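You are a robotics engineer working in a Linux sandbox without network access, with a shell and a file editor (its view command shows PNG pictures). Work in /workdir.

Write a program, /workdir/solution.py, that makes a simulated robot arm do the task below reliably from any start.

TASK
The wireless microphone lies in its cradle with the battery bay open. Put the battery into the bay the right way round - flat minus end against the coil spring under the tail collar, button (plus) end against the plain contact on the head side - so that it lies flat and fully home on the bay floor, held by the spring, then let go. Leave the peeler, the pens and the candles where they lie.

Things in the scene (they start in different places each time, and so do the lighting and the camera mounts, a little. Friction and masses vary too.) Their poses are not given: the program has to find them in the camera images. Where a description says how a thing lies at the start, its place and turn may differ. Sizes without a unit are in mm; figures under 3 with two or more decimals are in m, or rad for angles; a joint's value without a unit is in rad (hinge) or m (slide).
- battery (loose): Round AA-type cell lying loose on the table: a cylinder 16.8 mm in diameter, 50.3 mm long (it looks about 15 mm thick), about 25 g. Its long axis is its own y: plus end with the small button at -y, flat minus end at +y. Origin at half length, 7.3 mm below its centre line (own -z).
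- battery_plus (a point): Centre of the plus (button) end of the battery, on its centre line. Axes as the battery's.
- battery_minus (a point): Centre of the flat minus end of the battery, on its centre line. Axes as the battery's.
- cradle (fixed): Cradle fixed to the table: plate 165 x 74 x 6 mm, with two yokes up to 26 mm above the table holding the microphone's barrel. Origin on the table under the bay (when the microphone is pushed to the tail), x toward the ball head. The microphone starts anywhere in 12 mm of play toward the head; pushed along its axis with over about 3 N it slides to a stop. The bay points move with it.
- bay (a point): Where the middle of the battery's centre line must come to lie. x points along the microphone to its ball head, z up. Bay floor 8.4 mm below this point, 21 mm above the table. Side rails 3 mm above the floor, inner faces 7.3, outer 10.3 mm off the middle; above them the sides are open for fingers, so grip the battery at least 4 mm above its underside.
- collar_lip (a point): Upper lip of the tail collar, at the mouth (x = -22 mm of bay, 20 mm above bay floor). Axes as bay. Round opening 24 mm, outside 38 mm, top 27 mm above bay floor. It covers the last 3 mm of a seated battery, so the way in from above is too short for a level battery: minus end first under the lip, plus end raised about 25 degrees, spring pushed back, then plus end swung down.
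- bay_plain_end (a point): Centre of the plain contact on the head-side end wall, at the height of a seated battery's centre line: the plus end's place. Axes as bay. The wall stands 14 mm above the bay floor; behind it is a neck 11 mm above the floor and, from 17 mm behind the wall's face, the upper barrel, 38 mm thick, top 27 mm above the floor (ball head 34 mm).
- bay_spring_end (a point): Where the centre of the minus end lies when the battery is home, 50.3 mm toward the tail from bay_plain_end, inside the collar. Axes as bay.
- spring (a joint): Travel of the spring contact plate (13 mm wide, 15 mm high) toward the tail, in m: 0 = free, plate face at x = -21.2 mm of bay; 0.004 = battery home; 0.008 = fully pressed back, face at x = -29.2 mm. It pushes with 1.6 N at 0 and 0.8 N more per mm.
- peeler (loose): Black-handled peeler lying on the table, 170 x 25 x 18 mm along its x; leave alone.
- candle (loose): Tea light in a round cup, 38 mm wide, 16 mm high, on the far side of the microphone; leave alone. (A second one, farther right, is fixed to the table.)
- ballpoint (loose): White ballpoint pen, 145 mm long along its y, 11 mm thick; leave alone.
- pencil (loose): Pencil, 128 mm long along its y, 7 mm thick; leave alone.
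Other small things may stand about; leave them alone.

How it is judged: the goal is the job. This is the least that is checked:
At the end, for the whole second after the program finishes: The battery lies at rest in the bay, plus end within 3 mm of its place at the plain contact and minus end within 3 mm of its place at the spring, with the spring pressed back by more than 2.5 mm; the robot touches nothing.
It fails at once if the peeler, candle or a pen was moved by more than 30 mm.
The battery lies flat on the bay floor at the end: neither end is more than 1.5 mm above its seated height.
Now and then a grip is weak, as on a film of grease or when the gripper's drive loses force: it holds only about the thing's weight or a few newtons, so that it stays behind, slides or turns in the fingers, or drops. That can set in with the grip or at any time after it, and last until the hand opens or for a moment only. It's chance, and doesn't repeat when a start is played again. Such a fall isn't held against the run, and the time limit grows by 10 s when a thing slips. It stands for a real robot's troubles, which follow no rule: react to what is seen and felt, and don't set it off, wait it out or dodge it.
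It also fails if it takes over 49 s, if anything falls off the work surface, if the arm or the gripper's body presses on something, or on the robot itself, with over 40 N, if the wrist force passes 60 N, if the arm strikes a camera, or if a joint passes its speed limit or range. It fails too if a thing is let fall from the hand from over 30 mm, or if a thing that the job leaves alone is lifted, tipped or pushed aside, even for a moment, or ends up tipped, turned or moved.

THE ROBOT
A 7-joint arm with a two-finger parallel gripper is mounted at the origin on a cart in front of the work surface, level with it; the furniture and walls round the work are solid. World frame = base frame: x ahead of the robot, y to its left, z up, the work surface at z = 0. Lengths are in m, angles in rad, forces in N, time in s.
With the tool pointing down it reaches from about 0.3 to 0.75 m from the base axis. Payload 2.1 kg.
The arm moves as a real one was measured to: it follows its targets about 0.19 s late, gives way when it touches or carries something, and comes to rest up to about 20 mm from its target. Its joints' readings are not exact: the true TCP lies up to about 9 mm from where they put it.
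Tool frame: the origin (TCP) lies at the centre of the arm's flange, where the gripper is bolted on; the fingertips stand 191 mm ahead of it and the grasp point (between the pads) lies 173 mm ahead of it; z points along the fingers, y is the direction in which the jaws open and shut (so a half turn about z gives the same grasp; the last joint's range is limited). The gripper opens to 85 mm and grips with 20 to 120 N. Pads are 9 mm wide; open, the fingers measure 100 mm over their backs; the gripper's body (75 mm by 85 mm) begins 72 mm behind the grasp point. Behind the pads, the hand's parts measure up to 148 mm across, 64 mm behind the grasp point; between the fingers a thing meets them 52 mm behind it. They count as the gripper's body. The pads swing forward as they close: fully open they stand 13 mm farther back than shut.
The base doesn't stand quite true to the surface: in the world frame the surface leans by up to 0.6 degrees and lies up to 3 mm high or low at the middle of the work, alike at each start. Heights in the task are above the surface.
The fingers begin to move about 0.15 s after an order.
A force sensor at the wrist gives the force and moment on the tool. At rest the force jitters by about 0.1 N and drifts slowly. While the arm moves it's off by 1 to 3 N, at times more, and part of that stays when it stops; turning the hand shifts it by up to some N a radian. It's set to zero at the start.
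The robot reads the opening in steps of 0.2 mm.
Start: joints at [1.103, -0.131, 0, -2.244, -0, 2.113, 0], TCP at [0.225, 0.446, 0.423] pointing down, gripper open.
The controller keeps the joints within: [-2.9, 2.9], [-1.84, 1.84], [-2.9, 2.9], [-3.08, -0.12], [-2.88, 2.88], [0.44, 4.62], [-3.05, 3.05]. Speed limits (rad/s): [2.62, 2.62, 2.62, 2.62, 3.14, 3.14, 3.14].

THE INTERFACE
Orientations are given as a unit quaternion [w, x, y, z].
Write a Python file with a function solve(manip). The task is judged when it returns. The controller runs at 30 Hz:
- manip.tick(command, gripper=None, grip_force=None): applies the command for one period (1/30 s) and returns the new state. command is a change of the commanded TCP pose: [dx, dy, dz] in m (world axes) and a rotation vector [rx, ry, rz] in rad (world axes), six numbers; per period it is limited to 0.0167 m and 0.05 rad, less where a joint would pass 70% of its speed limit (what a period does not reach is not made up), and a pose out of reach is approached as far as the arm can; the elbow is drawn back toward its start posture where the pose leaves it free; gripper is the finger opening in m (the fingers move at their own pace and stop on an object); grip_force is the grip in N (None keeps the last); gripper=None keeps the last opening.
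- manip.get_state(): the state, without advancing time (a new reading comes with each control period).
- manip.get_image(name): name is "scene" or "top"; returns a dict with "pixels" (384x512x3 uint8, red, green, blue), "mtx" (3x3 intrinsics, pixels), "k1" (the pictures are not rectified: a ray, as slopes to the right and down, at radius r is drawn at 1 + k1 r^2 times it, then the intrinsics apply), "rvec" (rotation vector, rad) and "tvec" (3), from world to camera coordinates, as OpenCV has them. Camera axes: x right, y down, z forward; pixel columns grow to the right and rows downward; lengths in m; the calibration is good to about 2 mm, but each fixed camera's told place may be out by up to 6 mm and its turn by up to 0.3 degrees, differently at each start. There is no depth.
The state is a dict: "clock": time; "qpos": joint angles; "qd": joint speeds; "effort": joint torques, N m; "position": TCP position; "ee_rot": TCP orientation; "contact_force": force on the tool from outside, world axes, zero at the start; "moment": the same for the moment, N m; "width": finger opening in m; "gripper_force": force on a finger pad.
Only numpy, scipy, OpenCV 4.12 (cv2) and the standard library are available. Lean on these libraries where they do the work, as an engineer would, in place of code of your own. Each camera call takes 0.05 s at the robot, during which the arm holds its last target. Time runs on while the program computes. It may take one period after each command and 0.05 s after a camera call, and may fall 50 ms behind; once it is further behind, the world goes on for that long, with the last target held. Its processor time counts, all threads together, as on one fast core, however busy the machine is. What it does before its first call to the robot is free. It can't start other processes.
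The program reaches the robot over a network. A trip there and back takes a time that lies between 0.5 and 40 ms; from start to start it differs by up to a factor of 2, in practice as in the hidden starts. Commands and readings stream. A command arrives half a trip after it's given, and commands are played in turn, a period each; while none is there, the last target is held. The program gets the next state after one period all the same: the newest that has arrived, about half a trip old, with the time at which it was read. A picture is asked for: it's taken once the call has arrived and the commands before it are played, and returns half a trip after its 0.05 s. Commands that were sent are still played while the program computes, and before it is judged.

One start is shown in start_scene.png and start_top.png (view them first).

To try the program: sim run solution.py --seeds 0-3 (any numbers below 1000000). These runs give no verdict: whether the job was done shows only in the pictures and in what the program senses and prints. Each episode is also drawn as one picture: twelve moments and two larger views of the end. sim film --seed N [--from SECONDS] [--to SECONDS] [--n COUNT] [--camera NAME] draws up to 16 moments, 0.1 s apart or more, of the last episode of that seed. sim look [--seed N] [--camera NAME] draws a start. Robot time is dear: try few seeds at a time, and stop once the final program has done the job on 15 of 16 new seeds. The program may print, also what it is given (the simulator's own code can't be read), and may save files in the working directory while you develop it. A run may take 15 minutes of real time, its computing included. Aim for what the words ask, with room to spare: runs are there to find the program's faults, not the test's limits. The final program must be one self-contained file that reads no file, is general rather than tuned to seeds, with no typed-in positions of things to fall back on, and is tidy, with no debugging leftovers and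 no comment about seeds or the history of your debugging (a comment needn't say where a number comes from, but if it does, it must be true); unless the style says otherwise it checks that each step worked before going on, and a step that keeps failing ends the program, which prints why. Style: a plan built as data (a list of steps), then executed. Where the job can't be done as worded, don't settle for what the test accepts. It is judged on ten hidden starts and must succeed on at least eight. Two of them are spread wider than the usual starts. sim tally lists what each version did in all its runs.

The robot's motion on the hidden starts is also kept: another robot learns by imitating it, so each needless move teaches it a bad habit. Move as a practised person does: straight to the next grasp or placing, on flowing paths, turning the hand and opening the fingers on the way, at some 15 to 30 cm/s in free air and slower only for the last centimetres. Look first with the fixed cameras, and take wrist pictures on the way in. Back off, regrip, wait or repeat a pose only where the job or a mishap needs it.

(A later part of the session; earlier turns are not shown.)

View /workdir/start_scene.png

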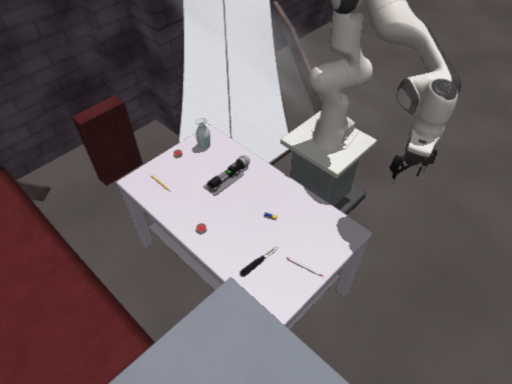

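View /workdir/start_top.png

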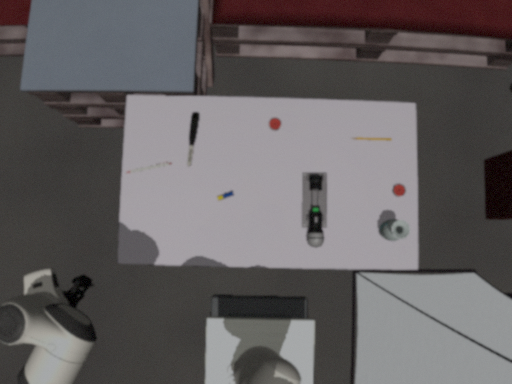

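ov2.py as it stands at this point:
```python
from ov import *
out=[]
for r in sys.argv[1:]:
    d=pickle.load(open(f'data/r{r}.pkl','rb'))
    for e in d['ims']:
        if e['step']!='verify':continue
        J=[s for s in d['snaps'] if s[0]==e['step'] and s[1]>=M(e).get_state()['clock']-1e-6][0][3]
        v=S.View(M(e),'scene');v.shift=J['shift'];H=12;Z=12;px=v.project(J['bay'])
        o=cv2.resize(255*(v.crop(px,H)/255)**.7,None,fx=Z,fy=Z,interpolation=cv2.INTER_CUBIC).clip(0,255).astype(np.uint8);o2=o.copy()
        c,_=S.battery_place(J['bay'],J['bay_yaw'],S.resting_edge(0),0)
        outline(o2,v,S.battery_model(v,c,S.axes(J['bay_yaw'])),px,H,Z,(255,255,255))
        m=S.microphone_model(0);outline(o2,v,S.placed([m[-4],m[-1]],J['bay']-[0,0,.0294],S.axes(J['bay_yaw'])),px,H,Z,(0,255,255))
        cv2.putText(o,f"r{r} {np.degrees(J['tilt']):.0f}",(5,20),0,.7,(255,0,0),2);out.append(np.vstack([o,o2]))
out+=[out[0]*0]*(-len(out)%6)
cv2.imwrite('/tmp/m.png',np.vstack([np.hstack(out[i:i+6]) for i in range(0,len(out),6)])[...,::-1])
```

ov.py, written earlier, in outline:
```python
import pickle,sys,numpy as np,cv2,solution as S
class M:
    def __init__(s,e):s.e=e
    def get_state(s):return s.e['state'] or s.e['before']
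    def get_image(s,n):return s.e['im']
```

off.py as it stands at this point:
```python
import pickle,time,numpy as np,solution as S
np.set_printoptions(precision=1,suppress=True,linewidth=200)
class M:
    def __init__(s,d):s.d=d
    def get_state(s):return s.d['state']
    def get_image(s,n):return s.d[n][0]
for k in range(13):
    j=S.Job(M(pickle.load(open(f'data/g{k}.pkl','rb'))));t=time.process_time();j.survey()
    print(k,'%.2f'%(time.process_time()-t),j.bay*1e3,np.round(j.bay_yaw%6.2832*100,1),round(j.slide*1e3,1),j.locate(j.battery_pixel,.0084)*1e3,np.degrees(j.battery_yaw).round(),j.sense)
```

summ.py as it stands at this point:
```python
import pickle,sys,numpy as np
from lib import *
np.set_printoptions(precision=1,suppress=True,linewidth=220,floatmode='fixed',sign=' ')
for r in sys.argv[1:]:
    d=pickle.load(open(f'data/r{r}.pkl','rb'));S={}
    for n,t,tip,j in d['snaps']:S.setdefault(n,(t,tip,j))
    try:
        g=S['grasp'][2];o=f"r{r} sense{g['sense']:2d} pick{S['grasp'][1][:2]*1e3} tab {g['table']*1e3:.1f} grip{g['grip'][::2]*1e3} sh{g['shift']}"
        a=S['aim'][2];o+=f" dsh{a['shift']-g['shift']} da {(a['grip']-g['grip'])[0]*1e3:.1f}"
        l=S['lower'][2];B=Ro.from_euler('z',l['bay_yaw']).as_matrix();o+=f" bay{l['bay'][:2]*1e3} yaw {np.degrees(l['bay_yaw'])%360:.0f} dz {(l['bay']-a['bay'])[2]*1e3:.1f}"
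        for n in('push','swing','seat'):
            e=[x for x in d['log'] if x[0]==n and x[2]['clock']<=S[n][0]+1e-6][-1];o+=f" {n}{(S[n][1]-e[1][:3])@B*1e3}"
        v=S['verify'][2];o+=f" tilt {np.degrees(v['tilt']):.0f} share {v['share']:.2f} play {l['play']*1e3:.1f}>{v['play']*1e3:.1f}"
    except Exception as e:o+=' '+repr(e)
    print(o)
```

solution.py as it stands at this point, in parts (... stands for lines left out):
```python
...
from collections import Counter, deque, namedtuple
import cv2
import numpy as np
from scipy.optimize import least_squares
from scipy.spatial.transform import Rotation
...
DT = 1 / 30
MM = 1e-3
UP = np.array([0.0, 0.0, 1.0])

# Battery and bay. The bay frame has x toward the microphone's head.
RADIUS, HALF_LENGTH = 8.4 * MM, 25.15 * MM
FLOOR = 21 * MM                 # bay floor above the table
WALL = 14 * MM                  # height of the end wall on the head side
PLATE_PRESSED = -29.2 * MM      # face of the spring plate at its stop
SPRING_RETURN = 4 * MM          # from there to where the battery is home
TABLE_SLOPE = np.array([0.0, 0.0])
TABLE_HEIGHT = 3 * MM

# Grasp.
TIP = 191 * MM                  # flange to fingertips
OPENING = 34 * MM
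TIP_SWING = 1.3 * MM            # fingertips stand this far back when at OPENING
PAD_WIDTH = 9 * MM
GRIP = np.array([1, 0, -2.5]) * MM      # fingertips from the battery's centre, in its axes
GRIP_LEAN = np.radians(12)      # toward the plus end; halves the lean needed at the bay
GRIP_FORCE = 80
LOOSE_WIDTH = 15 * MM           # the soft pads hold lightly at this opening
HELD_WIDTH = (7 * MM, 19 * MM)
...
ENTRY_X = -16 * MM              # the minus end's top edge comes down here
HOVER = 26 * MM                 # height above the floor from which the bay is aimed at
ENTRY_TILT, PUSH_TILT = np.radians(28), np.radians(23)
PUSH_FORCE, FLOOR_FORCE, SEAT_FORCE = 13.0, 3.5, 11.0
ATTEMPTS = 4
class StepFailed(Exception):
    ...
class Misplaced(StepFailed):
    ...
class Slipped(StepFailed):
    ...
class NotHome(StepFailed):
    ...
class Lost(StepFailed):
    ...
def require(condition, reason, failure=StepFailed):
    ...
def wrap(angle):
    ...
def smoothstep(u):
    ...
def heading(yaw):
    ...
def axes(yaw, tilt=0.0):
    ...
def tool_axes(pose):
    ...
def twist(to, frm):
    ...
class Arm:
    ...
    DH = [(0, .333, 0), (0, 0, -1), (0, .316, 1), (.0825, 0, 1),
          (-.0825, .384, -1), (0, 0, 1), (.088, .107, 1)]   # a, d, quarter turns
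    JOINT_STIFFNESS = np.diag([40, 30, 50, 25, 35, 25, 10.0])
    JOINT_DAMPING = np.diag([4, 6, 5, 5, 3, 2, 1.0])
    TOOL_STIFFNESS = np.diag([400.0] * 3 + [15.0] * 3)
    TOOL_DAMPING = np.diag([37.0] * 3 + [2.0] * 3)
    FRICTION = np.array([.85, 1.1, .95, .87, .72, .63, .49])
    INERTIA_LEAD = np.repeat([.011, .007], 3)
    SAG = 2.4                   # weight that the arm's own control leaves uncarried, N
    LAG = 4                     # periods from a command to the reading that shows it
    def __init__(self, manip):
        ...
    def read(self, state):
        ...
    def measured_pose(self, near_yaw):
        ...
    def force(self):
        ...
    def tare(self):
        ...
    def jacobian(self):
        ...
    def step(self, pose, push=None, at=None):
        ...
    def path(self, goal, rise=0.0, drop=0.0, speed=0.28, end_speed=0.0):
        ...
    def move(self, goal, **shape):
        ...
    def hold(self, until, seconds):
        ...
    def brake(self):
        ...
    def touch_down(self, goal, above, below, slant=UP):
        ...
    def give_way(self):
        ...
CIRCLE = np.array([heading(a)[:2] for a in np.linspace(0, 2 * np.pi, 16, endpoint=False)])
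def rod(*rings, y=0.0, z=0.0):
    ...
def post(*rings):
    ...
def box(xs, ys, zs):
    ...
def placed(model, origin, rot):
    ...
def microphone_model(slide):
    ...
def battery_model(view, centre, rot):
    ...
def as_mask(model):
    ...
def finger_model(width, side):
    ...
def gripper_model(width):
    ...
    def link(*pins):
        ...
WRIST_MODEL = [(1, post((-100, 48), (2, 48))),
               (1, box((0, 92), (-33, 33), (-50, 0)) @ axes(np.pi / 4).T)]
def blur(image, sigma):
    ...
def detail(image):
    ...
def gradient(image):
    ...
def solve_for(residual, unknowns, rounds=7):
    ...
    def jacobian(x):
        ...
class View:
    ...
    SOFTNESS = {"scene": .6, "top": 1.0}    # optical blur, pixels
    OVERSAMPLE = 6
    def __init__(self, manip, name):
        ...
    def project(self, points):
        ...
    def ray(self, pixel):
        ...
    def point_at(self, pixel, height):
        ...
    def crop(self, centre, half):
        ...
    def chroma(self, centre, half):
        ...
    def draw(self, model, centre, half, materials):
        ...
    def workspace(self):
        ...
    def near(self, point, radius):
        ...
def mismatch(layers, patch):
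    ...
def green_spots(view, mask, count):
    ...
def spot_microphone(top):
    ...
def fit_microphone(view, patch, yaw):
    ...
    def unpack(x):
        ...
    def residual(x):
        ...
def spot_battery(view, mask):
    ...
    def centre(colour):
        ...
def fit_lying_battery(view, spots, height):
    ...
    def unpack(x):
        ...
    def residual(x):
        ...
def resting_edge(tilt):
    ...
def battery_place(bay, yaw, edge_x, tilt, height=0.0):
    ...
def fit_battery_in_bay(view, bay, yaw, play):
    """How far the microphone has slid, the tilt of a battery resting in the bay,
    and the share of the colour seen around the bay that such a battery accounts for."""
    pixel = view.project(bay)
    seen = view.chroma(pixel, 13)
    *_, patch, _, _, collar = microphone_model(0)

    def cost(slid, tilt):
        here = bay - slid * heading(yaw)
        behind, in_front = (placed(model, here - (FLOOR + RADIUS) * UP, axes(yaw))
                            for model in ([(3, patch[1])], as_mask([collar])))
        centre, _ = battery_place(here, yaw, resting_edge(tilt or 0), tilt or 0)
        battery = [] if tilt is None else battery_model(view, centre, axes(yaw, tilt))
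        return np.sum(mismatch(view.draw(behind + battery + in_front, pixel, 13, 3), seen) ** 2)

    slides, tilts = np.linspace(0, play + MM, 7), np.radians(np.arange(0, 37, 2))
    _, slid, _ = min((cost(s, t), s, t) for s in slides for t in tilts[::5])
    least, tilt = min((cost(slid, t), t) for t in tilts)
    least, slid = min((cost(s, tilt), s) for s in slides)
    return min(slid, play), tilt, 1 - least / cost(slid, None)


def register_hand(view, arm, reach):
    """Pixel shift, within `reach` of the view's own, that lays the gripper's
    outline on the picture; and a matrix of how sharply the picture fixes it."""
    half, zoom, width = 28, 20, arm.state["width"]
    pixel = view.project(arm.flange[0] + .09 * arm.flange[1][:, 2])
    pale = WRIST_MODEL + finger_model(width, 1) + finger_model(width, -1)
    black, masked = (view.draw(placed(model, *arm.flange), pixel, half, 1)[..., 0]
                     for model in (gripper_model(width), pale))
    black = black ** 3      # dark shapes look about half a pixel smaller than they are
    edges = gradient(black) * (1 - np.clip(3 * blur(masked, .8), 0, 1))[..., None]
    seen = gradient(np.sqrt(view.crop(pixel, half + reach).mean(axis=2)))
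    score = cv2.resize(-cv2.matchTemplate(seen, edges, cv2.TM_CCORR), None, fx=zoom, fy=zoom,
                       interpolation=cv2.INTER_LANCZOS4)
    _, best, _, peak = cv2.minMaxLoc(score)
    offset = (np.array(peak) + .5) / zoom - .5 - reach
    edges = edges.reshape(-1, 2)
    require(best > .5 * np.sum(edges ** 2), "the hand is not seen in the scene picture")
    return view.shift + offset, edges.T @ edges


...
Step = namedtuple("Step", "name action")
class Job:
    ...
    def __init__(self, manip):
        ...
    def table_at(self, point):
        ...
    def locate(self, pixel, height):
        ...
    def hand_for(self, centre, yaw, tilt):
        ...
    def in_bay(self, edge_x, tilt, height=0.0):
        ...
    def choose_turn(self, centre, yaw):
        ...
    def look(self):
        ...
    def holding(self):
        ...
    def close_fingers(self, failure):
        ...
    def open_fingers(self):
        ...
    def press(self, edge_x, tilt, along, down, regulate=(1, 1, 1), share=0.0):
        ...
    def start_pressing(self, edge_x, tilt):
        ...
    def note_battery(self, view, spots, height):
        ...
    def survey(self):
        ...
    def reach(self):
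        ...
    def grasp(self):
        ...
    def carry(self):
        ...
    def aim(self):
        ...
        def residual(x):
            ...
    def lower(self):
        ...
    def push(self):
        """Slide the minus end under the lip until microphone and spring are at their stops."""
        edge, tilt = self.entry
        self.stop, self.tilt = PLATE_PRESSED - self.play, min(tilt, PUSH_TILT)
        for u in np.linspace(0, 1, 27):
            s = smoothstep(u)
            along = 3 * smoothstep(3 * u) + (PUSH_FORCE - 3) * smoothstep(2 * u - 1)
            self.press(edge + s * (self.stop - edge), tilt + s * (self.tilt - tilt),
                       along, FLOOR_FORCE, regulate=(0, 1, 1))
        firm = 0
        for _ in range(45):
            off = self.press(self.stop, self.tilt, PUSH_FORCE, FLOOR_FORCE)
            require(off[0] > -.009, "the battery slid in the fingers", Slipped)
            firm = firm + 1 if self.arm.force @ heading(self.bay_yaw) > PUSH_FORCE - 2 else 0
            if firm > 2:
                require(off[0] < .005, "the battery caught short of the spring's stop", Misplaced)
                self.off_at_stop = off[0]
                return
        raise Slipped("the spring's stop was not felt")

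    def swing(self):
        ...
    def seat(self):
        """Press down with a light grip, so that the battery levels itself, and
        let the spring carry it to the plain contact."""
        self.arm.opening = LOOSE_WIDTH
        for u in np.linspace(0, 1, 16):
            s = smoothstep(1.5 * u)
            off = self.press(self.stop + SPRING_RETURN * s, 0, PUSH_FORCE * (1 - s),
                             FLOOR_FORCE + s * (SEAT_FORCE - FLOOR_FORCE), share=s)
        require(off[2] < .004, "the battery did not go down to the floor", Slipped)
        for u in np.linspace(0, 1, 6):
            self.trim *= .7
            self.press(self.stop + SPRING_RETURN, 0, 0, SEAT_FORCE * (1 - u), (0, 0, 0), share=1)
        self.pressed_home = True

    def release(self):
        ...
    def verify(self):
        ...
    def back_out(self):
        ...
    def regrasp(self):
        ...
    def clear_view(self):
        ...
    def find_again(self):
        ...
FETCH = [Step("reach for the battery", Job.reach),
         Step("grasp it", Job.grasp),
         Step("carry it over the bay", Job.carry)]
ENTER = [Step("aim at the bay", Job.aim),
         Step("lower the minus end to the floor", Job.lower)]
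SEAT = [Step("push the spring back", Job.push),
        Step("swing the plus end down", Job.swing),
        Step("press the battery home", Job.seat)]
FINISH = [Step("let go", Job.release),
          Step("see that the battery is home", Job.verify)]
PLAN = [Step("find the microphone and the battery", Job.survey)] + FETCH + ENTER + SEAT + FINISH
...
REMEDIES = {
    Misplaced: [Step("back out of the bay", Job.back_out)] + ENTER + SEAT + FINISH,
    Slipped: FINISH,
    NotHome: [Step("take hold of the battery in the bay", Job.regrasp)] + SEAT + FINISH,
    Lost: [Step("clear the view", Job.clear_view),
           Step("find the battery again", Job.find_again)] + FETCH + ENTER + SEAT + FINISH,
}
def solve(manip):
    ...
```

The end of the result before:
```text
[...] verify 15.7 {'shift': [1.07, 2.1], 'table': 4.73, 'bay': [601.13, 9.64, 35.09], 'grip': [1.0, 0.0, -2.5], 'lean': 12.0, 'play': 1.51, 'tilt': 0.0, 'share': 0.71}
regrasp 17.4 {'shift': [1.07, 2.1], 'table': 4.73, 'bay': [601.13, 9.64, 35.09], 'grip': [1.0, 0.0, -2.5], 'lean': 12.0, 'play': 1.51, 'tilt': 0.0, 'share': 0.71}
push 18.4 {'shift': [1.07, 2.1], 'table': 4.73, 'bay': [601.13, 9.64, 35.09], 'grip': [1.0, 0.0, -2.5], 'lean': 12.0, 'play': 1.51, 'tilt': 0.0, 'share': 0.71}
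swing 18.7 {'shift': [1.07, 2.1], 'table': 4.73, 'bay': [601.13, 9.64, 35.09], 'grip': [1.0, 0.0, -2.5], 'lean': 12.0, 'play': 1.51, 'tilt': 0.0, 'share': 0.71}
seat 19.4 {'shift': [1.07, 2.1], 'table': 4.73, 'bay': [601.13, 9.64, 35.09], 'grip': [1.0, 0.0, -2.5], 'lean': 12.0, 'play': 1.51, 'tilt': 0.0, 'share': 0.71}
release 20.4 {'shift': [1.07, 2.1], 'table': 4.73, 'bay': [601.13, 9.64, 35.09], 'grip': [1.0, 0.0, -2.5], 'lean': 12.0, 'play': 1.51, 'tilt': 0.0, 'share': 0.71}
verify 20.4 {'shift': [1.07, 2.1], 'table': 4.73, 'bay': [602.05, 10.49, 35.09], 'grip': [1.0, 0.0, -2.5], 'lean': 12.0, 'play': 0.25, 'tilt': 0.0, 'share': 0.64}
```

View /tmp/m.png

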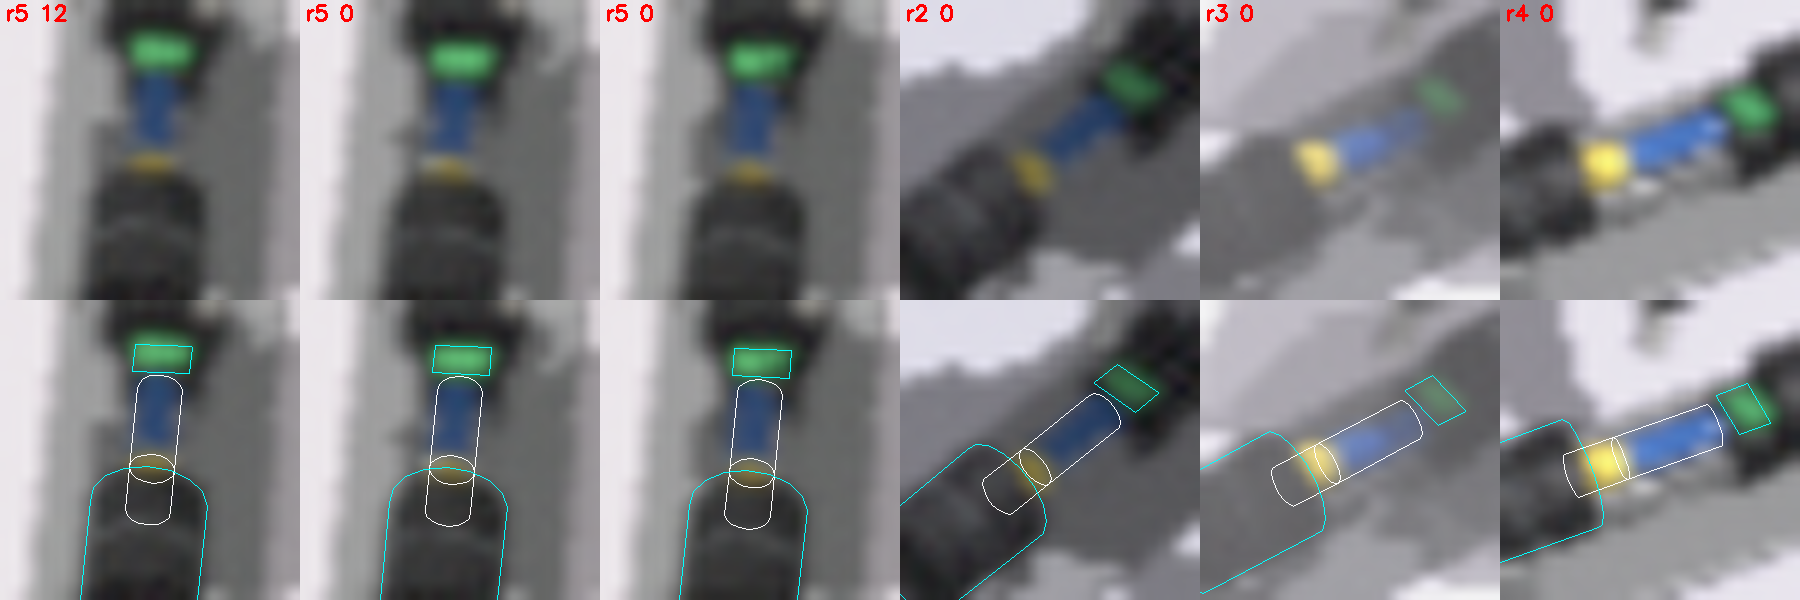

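```bash
cd /workdir; cat > ed.py <<'E'
s=open('/workdir/solution.py').read()
def rep(a,b):
    global s
    assert s.count(a)>=1,a
    s=s.replace(a,b)
def between(a,b,new):
    global s
    i=s.index(a);j=s.index(b,i) if b else len(s)
    s=s[:i]+new+s[j:]
def save():open('/workdir/solution.py','w').write(s)
E
python3 - <<'E'
exec(open('/workdir/ed.py').read())
rep("TABLE_SLOPE = np.array([0.0, 0.0])\nTABLE_HEIGHT = 3 * MM","TABLE_SLOPE = np.array([0.014, 0.0])\nTABLE_HEIGHT = 5.5 * MM")
between("    slides, tilts =","def register_hand",'''    slides, tilts = play + np.arange(-13, 2) * MM, np.radians(np.arange(0, 37, 2))
    _, slid, _ = min((cost(s, t), s, t) for s in slides[::2] for t in tilts[::6])
    least, tilt = min((cost(slid, t), t) for t in tilts)
    least, slid = min((cost(s, tilt), s) for s in slid + np.arange(-2, 3) * MM)
    return min(slid, play), tilt, 1 - least / cost(slid, None)


''')
between("        for u in np.linspace(0, 1, 16):","        self.pressed_home = True",'''        for u in np.linspace(0, 1, 18):
            back, down = smoothstep(1.8 * u), smoothstep(1.8 * u - .5)
            self.trim[0] *= .85
            off = self.press(self.stop + SPRING_RETURN * back, 0, PUSH_FORCE + back * (2 - PUSH_FORCE),
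                             FLOOR_FORCE + down * (SEAT_FORCE - FLOOR_FORCE), (0, 1, 1), share=back)
        require(off[2] < .004, "the battery did not go down to the floor", Slipped)
        for u in np.linspace(1, 0, 6):
            self.trim *= .7
            self.press(self.stop + SPRING_RETURN, 0, 2 * u, SEAT_FORCE * u, (0, 0, 0), share=1)
''')
rep("off[0] > -.009","off[0] > -.011");rep("off[0] < .005","off[0] < .0035")
save()
E
cat > hooks.py <<'E'
import numpy as np
def probe(r,G):
    j=r.job;a=j.arm;rel=[l for l in r.log if l[0]=='release'][-25][1];a.opening=0.0;h=G['heading'](j.bay_yaw);side=np.cross([0,0,1],h)
    seat=[l for l in r.log if l[0]=='seat'][-1];R=G['Rotation'].from_quat(seat[2]['ee_rot'],scalar_first=True).as_matrix();tip=seat[2]['position']+.191*R[:,2]
    base=tip-j.grip[0]*h;out=[]
    for x in(.016,-.010,.016,-.010):
        p=np.r_[base+x*h,a.pose[3],seat[1][4]];p[2]=j.bay[2]+.0084+.006;a.move(p,rise=.004,drop=.004,speed=.08);a.hold(lambda:False,.3);a.tare();tr=[]
        for i in range(110):
            a.step(a.pose-[0,0,.0002,0,0]);tr.append((a.tip[2]-j.bay[2]-.0084,a.force[2],(a.tip-base)@h))
            if a.force[2]>5:break
        tr=np.array(tr);k=len(tr)-1
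        while k>0 and tr[k,1]>.7:k-=1
        out.append('x%.0f first %.2f firm %.2f'%(tr[-1,2]*1e3,tr[k,0]*1e3,tr[-1,0]*1e3));a.give_way()
    print(' | '.join(out));a.move(a.pose+[0,0,.05,0,0])
E
echo "{'after':'probe'}" > opts.txt; sim run dev.py --seeds 5-8; python3 summ.py 6 7 8 9
```

```text
seed 5: ran (24.22 s, 0.17 s of it while the program computed)
  peaks (forces smoothed over 0.04 s; joint_speed as a share of its limit): {'wrist_N': 14.72, 'joint_speed': 0.57}
  printed:
    the battery is home
    x16 first 0.83 firm 0.22 | x-10 first 1.24 firm 0.58 | x16 first 0.90 firm 0.22 | x-9 first 0.99 firm 0.47
    r8 survey:0.1 reach:2.2 grasp:4.1 carry:6.3 aim:6.4 lower:7.3 push:8.3 swing:9.3 seat:10.1 release:11.1 verify:11.1
seed 6: ran (24.06 s, 0.2 s of it while the program computed)
  peaks (forces smoothed over 0.04 s; joint_speed as a share of its limit): {'wrist_N': 15.4, 'joint_speed': 0.68}
  printed:
    the battery is home
    x16 first 1.30 firm 0.79 | x-10 first 1.31 firm 0.92 | x16 first 1.33 firm 0.82 | x-9 first 1.35 firm 0.92
    r7 survey:0.1 reach:3.0 grasp:4.9 carry:6.9 aim:7.0 lower:7.9 push:8.9 swing:9.9 seat:10.7 release:11.6 verify:11.7
seed 7: ran (22.27 s, 0.2 s of it while the program computed)
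  peaks (forces smoothed over 0.04 s; joint_speed as a share of its limit): {'wrist_N': 15.74, 'joint_speed': 0.37}
  printed:
    the battery is home
    x16 first 1.53 firm 1.02 | x-10 first 1.69 firm 1.24 | x16 first 1.71 firm 1.04 | x-10 first 1.81 firm 1.31
    r6 survey:0.1 reach:2.7 grasp:4.6 carry:5.8 aim:5.9 lower:6.7 push:7.7 swing:8.7 seat:9.5 release:10.4 verify:10.5
seed 8: ran (36.95 s, 0.21 s of it while the program computed)
  peaks (forces smoothed over 0.04 s; joint_speed as a share of its limit): {'wrist_N': 17.97, 'joint_speed': 0.67}
  printed:
    could not see that the battery is home: the plus end is still up
    could not press the battery home: the battery did not go down to the floor
    could not see that the battery is home: the plus end is still up
    could not press the battery home: the battery did not go down to the floor
    could not see that the battery is home: the plus end is still up
    could not push the spring back: the battery left the fingers
    could not see that the battery is home: the battery has not been pressed home
    giving up
    x16 first 1.41 firm 0.47 | x-9 first 5.21 firm 0.81 | x16 first 1.25 firm 0.48 | x-9 first 5.12 firm 0.82
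    r9 survey:0.1 reach:2.7 grasp:4.6 carry:6.7 aim:6.7 lower:7.6 push:8.6 swing:9.6 seat:10.4 release:11.3 verify:11.3 regrasp:13.1 push:14.1 swing:14.8 seat:15.4 release:16.3 verify:16.4 regrasp:18.1 push:19.2 swing:19.9 seat:20.5 release:21.4 verify:21.5 regrasp:23.1 push:23.1 release:24.1 verify:24.2
seed 5 drawn, picture: /workdir/pics/film_24_5.png
seed 6 drawn, picture: /workdir/pics/film_24_6.png
seed 7 drawn, picture: /workdir/pics/film_24_7.png
seed 8 drawn, picture: /workdir/pics/film_24_8.png
4 run
r6 sense-1 pick[ 552.5  101.3] tab 5.4 grip[-0.5 -1.9] sh[ 2.6 -0.1] dsh[ 0.5  1.0] da -1.1 bay[ 471.2    6.0] yaw 159 dz -0.2 push[-2.7 -2.3  0.8] swing[-0.4 -4.8  1.3] seat[ 0.5 -4.8  0.3] tilt 2 share 0.79 play 3.2>0.0
r7 sense-1 pick[ 485.2  204.4] tab 5.9 grip[ 1.3 -2.4] sh[-0.6  0.2] dsh[ 1.3  1.3] da 0.4 bay[517.5 -82.2] yaw 197 dz -0.2 push[-3.4 -1.9  0.2] swing[-2.9 -4.4  1.1] seat[-2.1 -4.5  0.1] tilt 2 share 0.81 play 10.7>0.0
r8 sense-1 pick[ 455.2  261.0] tab 5.6 grip[ 0.1 -2.2] sh[-1.3 -1.5] dsh[ 0.8  2.2] da -3.9 bay[615.2 -54.8] yaw 176 dz -0.0 push[-3.5 -0.1  0.5] swing[-2.8 -2.8  2.2] seat[-1.7 -2.5 -0.3] tilt 2 share 0.78 play 0.9>1.0
r9 sense-1 pick[ 434.6  113.2] tab 6.0 grip[ 0.2 -1.6] sh[-1.5  1.2] dsh[ 2.0  0.5] da 1.2 bay[ 620.7   37.6] yaw 221 dz -1.2 push[-2.4 -1.0  0.0] swing[-1.5 -2.2  0.6] seat[-0.8 -2.4 -0.4] tilt 12 share 0.63 play 10.9>0.0
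```

```bash
cd /workdir; cat >> hooks.py <<'E'
def weak(step,tick,width,dur=None):
    st={'on':None,'done':False}
    def hook(r,g,f):
        n=len(r.log)
        if st['on'] is None and r.name==step and n-r.t0>=tick:st['on']=n
        if st['on'] is not None and not st['done']:
            if (g is not None and g>.02) or (dur and n-st['on']>dur):st['done']=True
            else:return width,f
        return g,f
    return hook
weak_lower=weak('lower',0,.0166);weak_push=weak('push',8,.0166);weak_swing=weak('swing',10,.0166);weak_swing2=weak('swing',16,.0166)
drop_lift=weak('carry',0,.0185);drop_mid=weak('carry',22,.0185,8);drop_late=weak('carry',48,.0185,8);drop_aim=weak('lower',0,.0185)
E
echo "{'hook':'weak_push'}" > opts.txt; sim run dev.py --seeds 8-8; echo "{'hook':'weak_swing'}" > opts.txt;  sim run dev.py --seeds 7-7; python3 ov2.py 9 10 11
```

View /tmp/m.png

```text
seed 8: ran (24.95 s, 0.18 s of it while the program computed)
  peaks (forces smoothed over 0.04 s; joint_speed as a share of its limit): {'wrist_N': 24.0, 'joint_speed': 0.67}
  printed:
    could not push the spring back: the battery slid in the fingers
    could not see that the battery is home: the plus end is still up
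    could not see that the battery is home: the plus end is still up
    could not press the battery home: the battery did not go down to the floor
    could not see that the battery is home: the battery has not been pressed home
    could not push the spring back: the battery left the fingers
    could not see that the battery is home: the battery has not been pressed home
    giving up
    r10 survey:0.1 reach:2.7 grasp:4.6 carry:6.6 aim:6.7 lower:7.5 push:8.5 release:9.4 verify:9.5 regrasp:11.2 push:12.3 swing:13.1 seat:13.9 release:14.8 verify:14.9 regrasp:17.1 push:18.2 swing:19.0 seat:19.6 release:20.5 verify:20.6 regrasp:22.2 push:22.6 release:23.6 verify:23.6
seed 8 drawn, picture: /workdir/pics/film_25_8.png
1 run
seed 7: ran (15.91 s, 0.23 s of it while the program computed)
  peaks (forces smoothed over 0.04 s; joint_speed as a share of its limit): {'wrist_N': 17.12, 'joint_speed': 0.4}
  printed:
    could not swing the plus end down: the battery slid in the fingers
    could not see that the battery is home: the plus end is still up
    the battery is home
    r11 survey:0.1 reach:2.8 grasp:4.7 carry:5.9 aim:5.9 lower:6.7 push:7.7 swing:8.4 release:9.3 verify:9.3 regrasp:11.0 push:12.1 swing:12.8 seat:13.6 release:14.6 verify:14.6
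seed 7 drawn, picture: /workdir/pics/film_26_7.png
1 run
```

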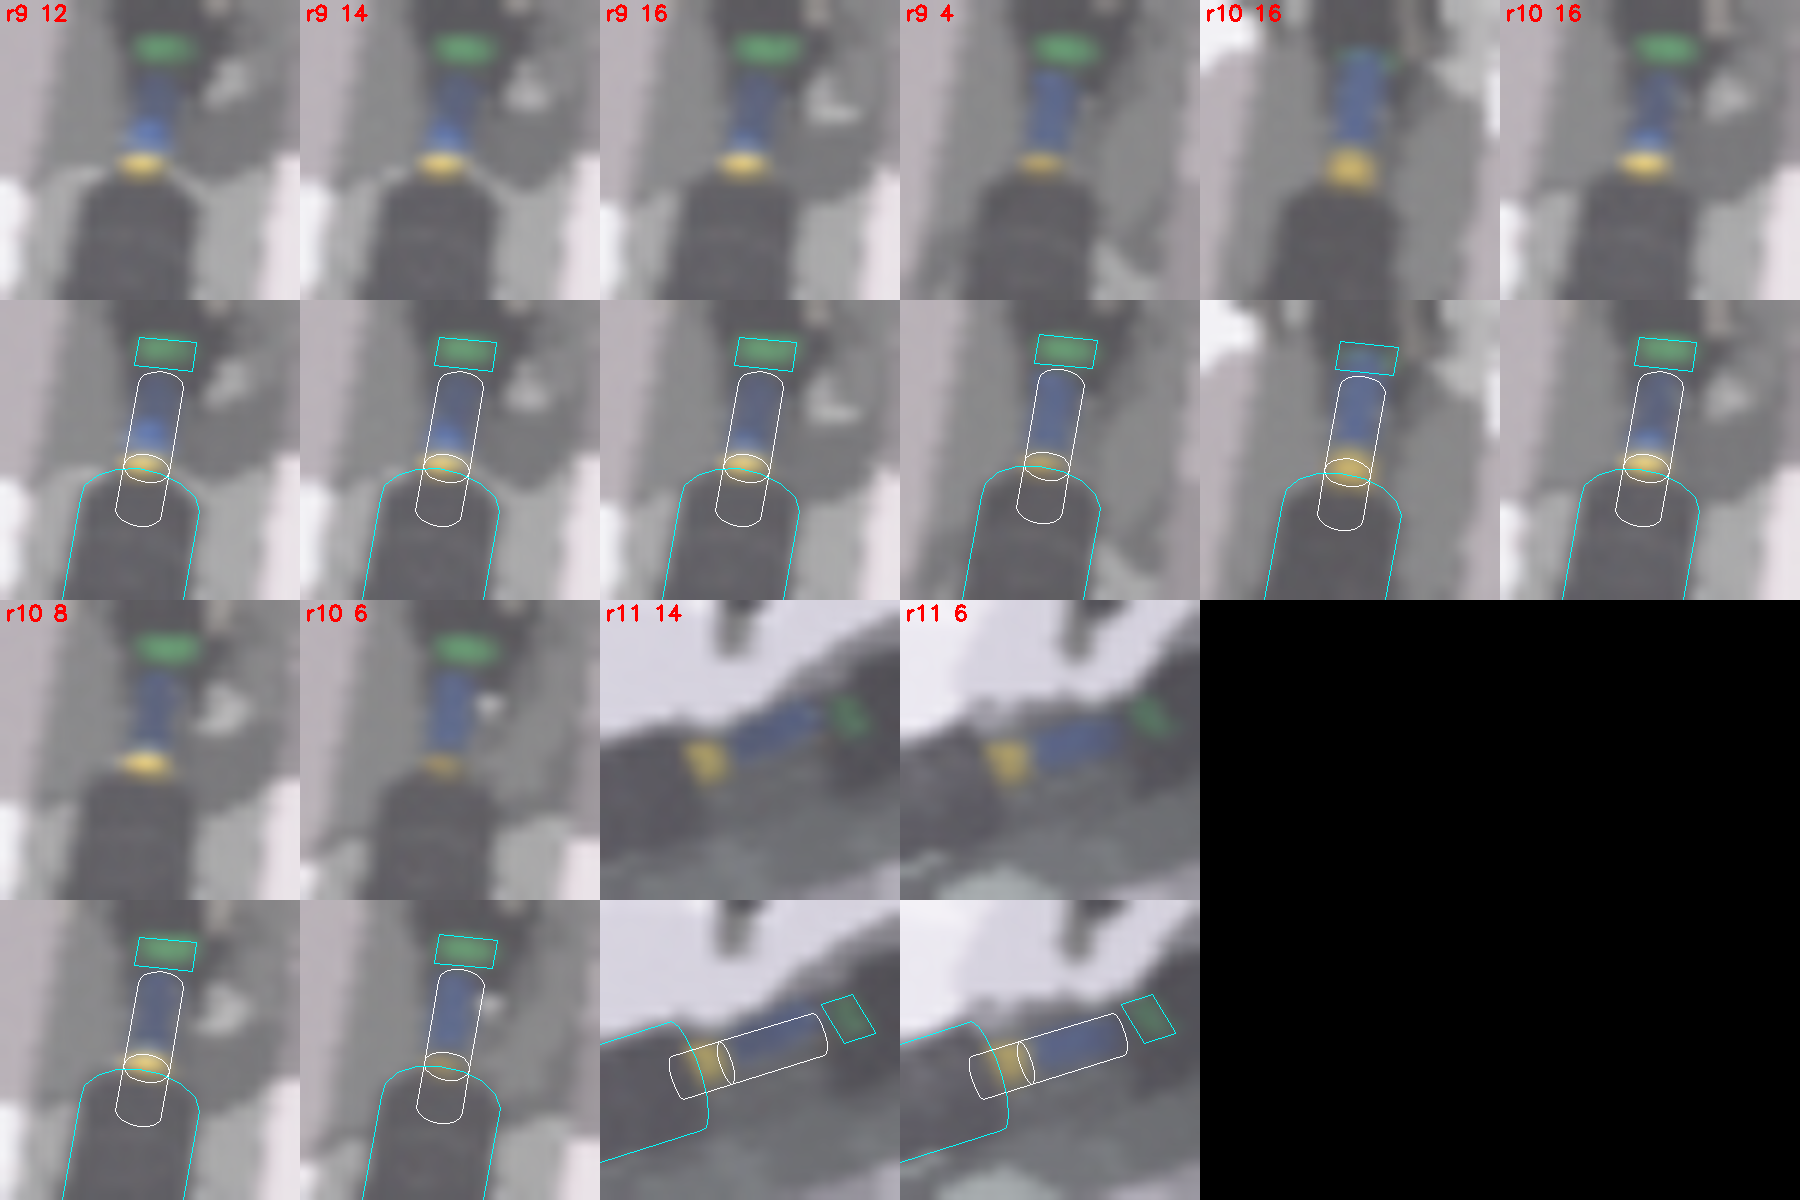

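```bash
cd /workdir; cat > v.py <<'E'
from ov import *
from solution import *
# battery sleeve dimensions from the pictures of it lying on the table
V=[]
for k in range(13):
    d=pickle.load(open(f'data/g{k}.pkl','rb'))
    for n in('top','scene'):
        v=View(M(dict(im=d[n][0])),n);sp=spot_battery(v,v.workspace());c,y=fit_lying_battery(v,sp,RADIUS);V.append((v,c,y))
for mode in('chroma','rgb'):
  for cam in(0,1):
    o=[]
    for v,c,y in V[cam::2]:
        px=v.project(c);seen=v.chroma(px,14) if mode=='chroma' else detail(v.crop(px,14));R=axes(y)
        def res(x):
            parts=[(1,rod((-25+x[0],7+x[3]),(-8.5+x[1],7+x[3]),y=x[4])),(2,rod((-8.5+x[1],7+x[3]),(23.5+x[2],7+x[3]),y=x[4]))]
            L=v.draw(placed(parts if (v.origin-c)@R[:,0]>0 else parts[::-1],c,R),px,14,2)
            return mismatch(L if mode=='chroma' else detail(L),seen)
        o.append(solve_for(res,5,12))
    print(mode,cam,np.mean(o,0),np.std(o,0))
E
python3 v.py; cat > v2.py <<'E'
from ov import *
from solution import *
import glob
D=[]
for r in range(1,len(glob.glob('data/r*.pkl'))):
    d=pickle.load(open(f'data/r{r}.pkl','rb'))
    for e in d['ims']:
        if e['step']!='verify':continue
        J=[s for s in d['snaps'] if s[0]=='release' and s[1]<=M(e).get_state()['clock']][-1][3]
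        v=S.View(M(e),'scene');v.shift=J['shift'];D.append((r,v,J['bay'],J['bay_yaw'],J.get('play',J.get('slide'))))
HUE=np.array([[.2,.98],[-.45,-.89],[-.96,.28]])
def fit(view,bay,yaw,play,norm,hue,yb,cr):
    pixel = view.project(bay);seen = view.chroma(pixel, 13);lum=view.crop(pixel,13).mean(2)
    if norm: seen=seen/(lum-norm*lum.min()+5)[...,None]*50
    *_, patch, _, _, collar = microphone_model(0);collar=(0,rod((-65,cr),(-22,cr),z=29))
    def cost(slid, tilt):
        here = bay - slid * heading(yaw)
        behind, in_front = (placed(model, here - (FLOOR + RADIUS) * UP, axes(yaw)) for model in ([(3, patch[1])], as_mask([collar])))
        centre, _ = battery_place(here, yaw, resting_edge(tilt or 0), tilt or 0)
        battery = [] if tilt is None else placed([(2, rod((yb, 7), (23.5, 7))),(1, rod((-25, 7), (yb, 7)))], centre, axes(yaw, tilt))
        L=view.draw(behind + battery + in_front, pixel, 13, 3)
        if not hue:return np.sum(mismatch(L, seen) ** 2)
        A=(L[:,:,None,:]*HUE.T).reshape(-1,3);return np.sum(mismatch(A[None],seen.reshape(1,-1,1))**2)
    slides, tilts = play + np.arange(-13, 2) * MM, np.radians(np.arange(0, 37, 2))
    _, slid, _ = min((cost(s, t), s, t) for s in slides[::2] for t in tilts[::5])
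    least, tilt = min((cost(slid, t), t) for t in tilts)
    least, slid = min((cost(s, tilt), s) for s in slid + np.arange(-2, 3) * MM)
    least, tilt = min((cost(slid, t), t) for t in tilts)
    return '%2.0f'%np.degrees(tilt)
print(' '*22,*['%2d'%d[0] for d in D])
for norm in(0,.01,.7):
  for hue in(0,1):
    for yb,cr in((-8.5,18),(-6.5,18),(-6.5,17)):print('%-22s'%str((norm,hue,yb,cr)),*[fit(*d[1:],norm,hue,yb,cr) for d in D])
E
OMP_NUM_THREADS=1 python3 v2.py
```

```text
chroma 0 [ 1.26 -0.31 -2.6  -2.73  0.  ] [0.51 0.27 0.55 0.33 0.07]
chroma 1 [ 1.44 -0.22 -3.32 -1.74 -0.02] [1.51 0.53 2.1  0.16 0.18]
rgb 0 [ 0.71  0.08 -0.9  -0.8  -0.06] [0.45 0.15 1.4  0.37 0.6 ]
rgb 1 [ 0.56 -0.03 -0.56  0.43 -0.75] [1.04 0.7  2.01 0.53 2.06]
                        1  2  3  4  5  5  5  6  7  8  9  9  9  9 10 10 10 10 11 11
(0, 0, -8.5, 18)        4  0  0  0  4  0  2  2  2  2 12 14 16  4 20 10 10  6 14  6
(0, 0, -6.5, 18)        4  0  2  0  4  0  2  4  4  2  2 10 10 12 14 12 12 12 14  8
(0, 0, -6.5, 17)        4  0  2  0  4  0  2  4  4  2  2 10 12 12 14 12 12 10 14  8
(0, 1, -8.5, 18)        4  0  0  0  2  0  0  2  2  2 12 14 16  2 20 10 12  8 14  6
(0, 1, -6.5, 18)        4  0  2  0  2  0  2  4  2  2  2  2 10 12 16 12 12 10 14  8
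(0, 1, -6.5, 17)        4  0  2  0  2  0  2  4  2  2  2 10 12 12 16 12 12 10 14  8
(0.01, 0, -8.5, 18)     2  0  0  0  2  0  0  2  4  0 12 12  8  6 20  2  8  6 14  4
(0.01, 0, -6.5, 18)     4  0  0  0  2  0  0  2  4  0  8 10 12 12 16 12 14 10 14  4
(0.01, 0, -6.5, 17)     4  0  0  0  2  0  0  2  4  0 10 10 12 12 16 12 10 10 14  4
(0.01, 1, -8.5, 18)     2  0  0  0  2  0  0  2  2  0  0 12 10  6 20  2  8  8 14  4
(0.01, 1, -6.5, 18)     4  0  0  0  0  0  0  2  4  0  4 10 12 12 18 12 14 14 14  4
(0.01, 1, -6.5, 17)     4  0  0  0  0  0  0  2  4  0 10 10 12 10 18 12 10 10 14  4
(0.7, 0, -8.5, 18)      2  0  0  0  2  0  0  2  4  0  2  2  2  6 20  4  6  6 14  4
(0.7, 0, -6.5, 18)      4  0  0  0  2  0  0  2  4  0 10 10 10 12 18 12 10 10 14  4
(0.7, 0, -6.5, 17)      4  0  0  0  2  0  0  2  4  0 10 10 12  8 18 12 10 10 14  4
(0.7, 1, -8.5, 18)      2  0  0  0  2  0  0  2  4  0  2  2  2  6 20  4  6  8 14  4
(0.7, 1, -6.5, 18)      4  0  0  0  0  0  0  2  4  0 10 10 12 12 18 12 10 10 14  4
(0.7, 1, -6.5, 17)      4  0  0  0  0  0  0  2  4  0 10 10 12 10 18 12 10  6 14  4
```

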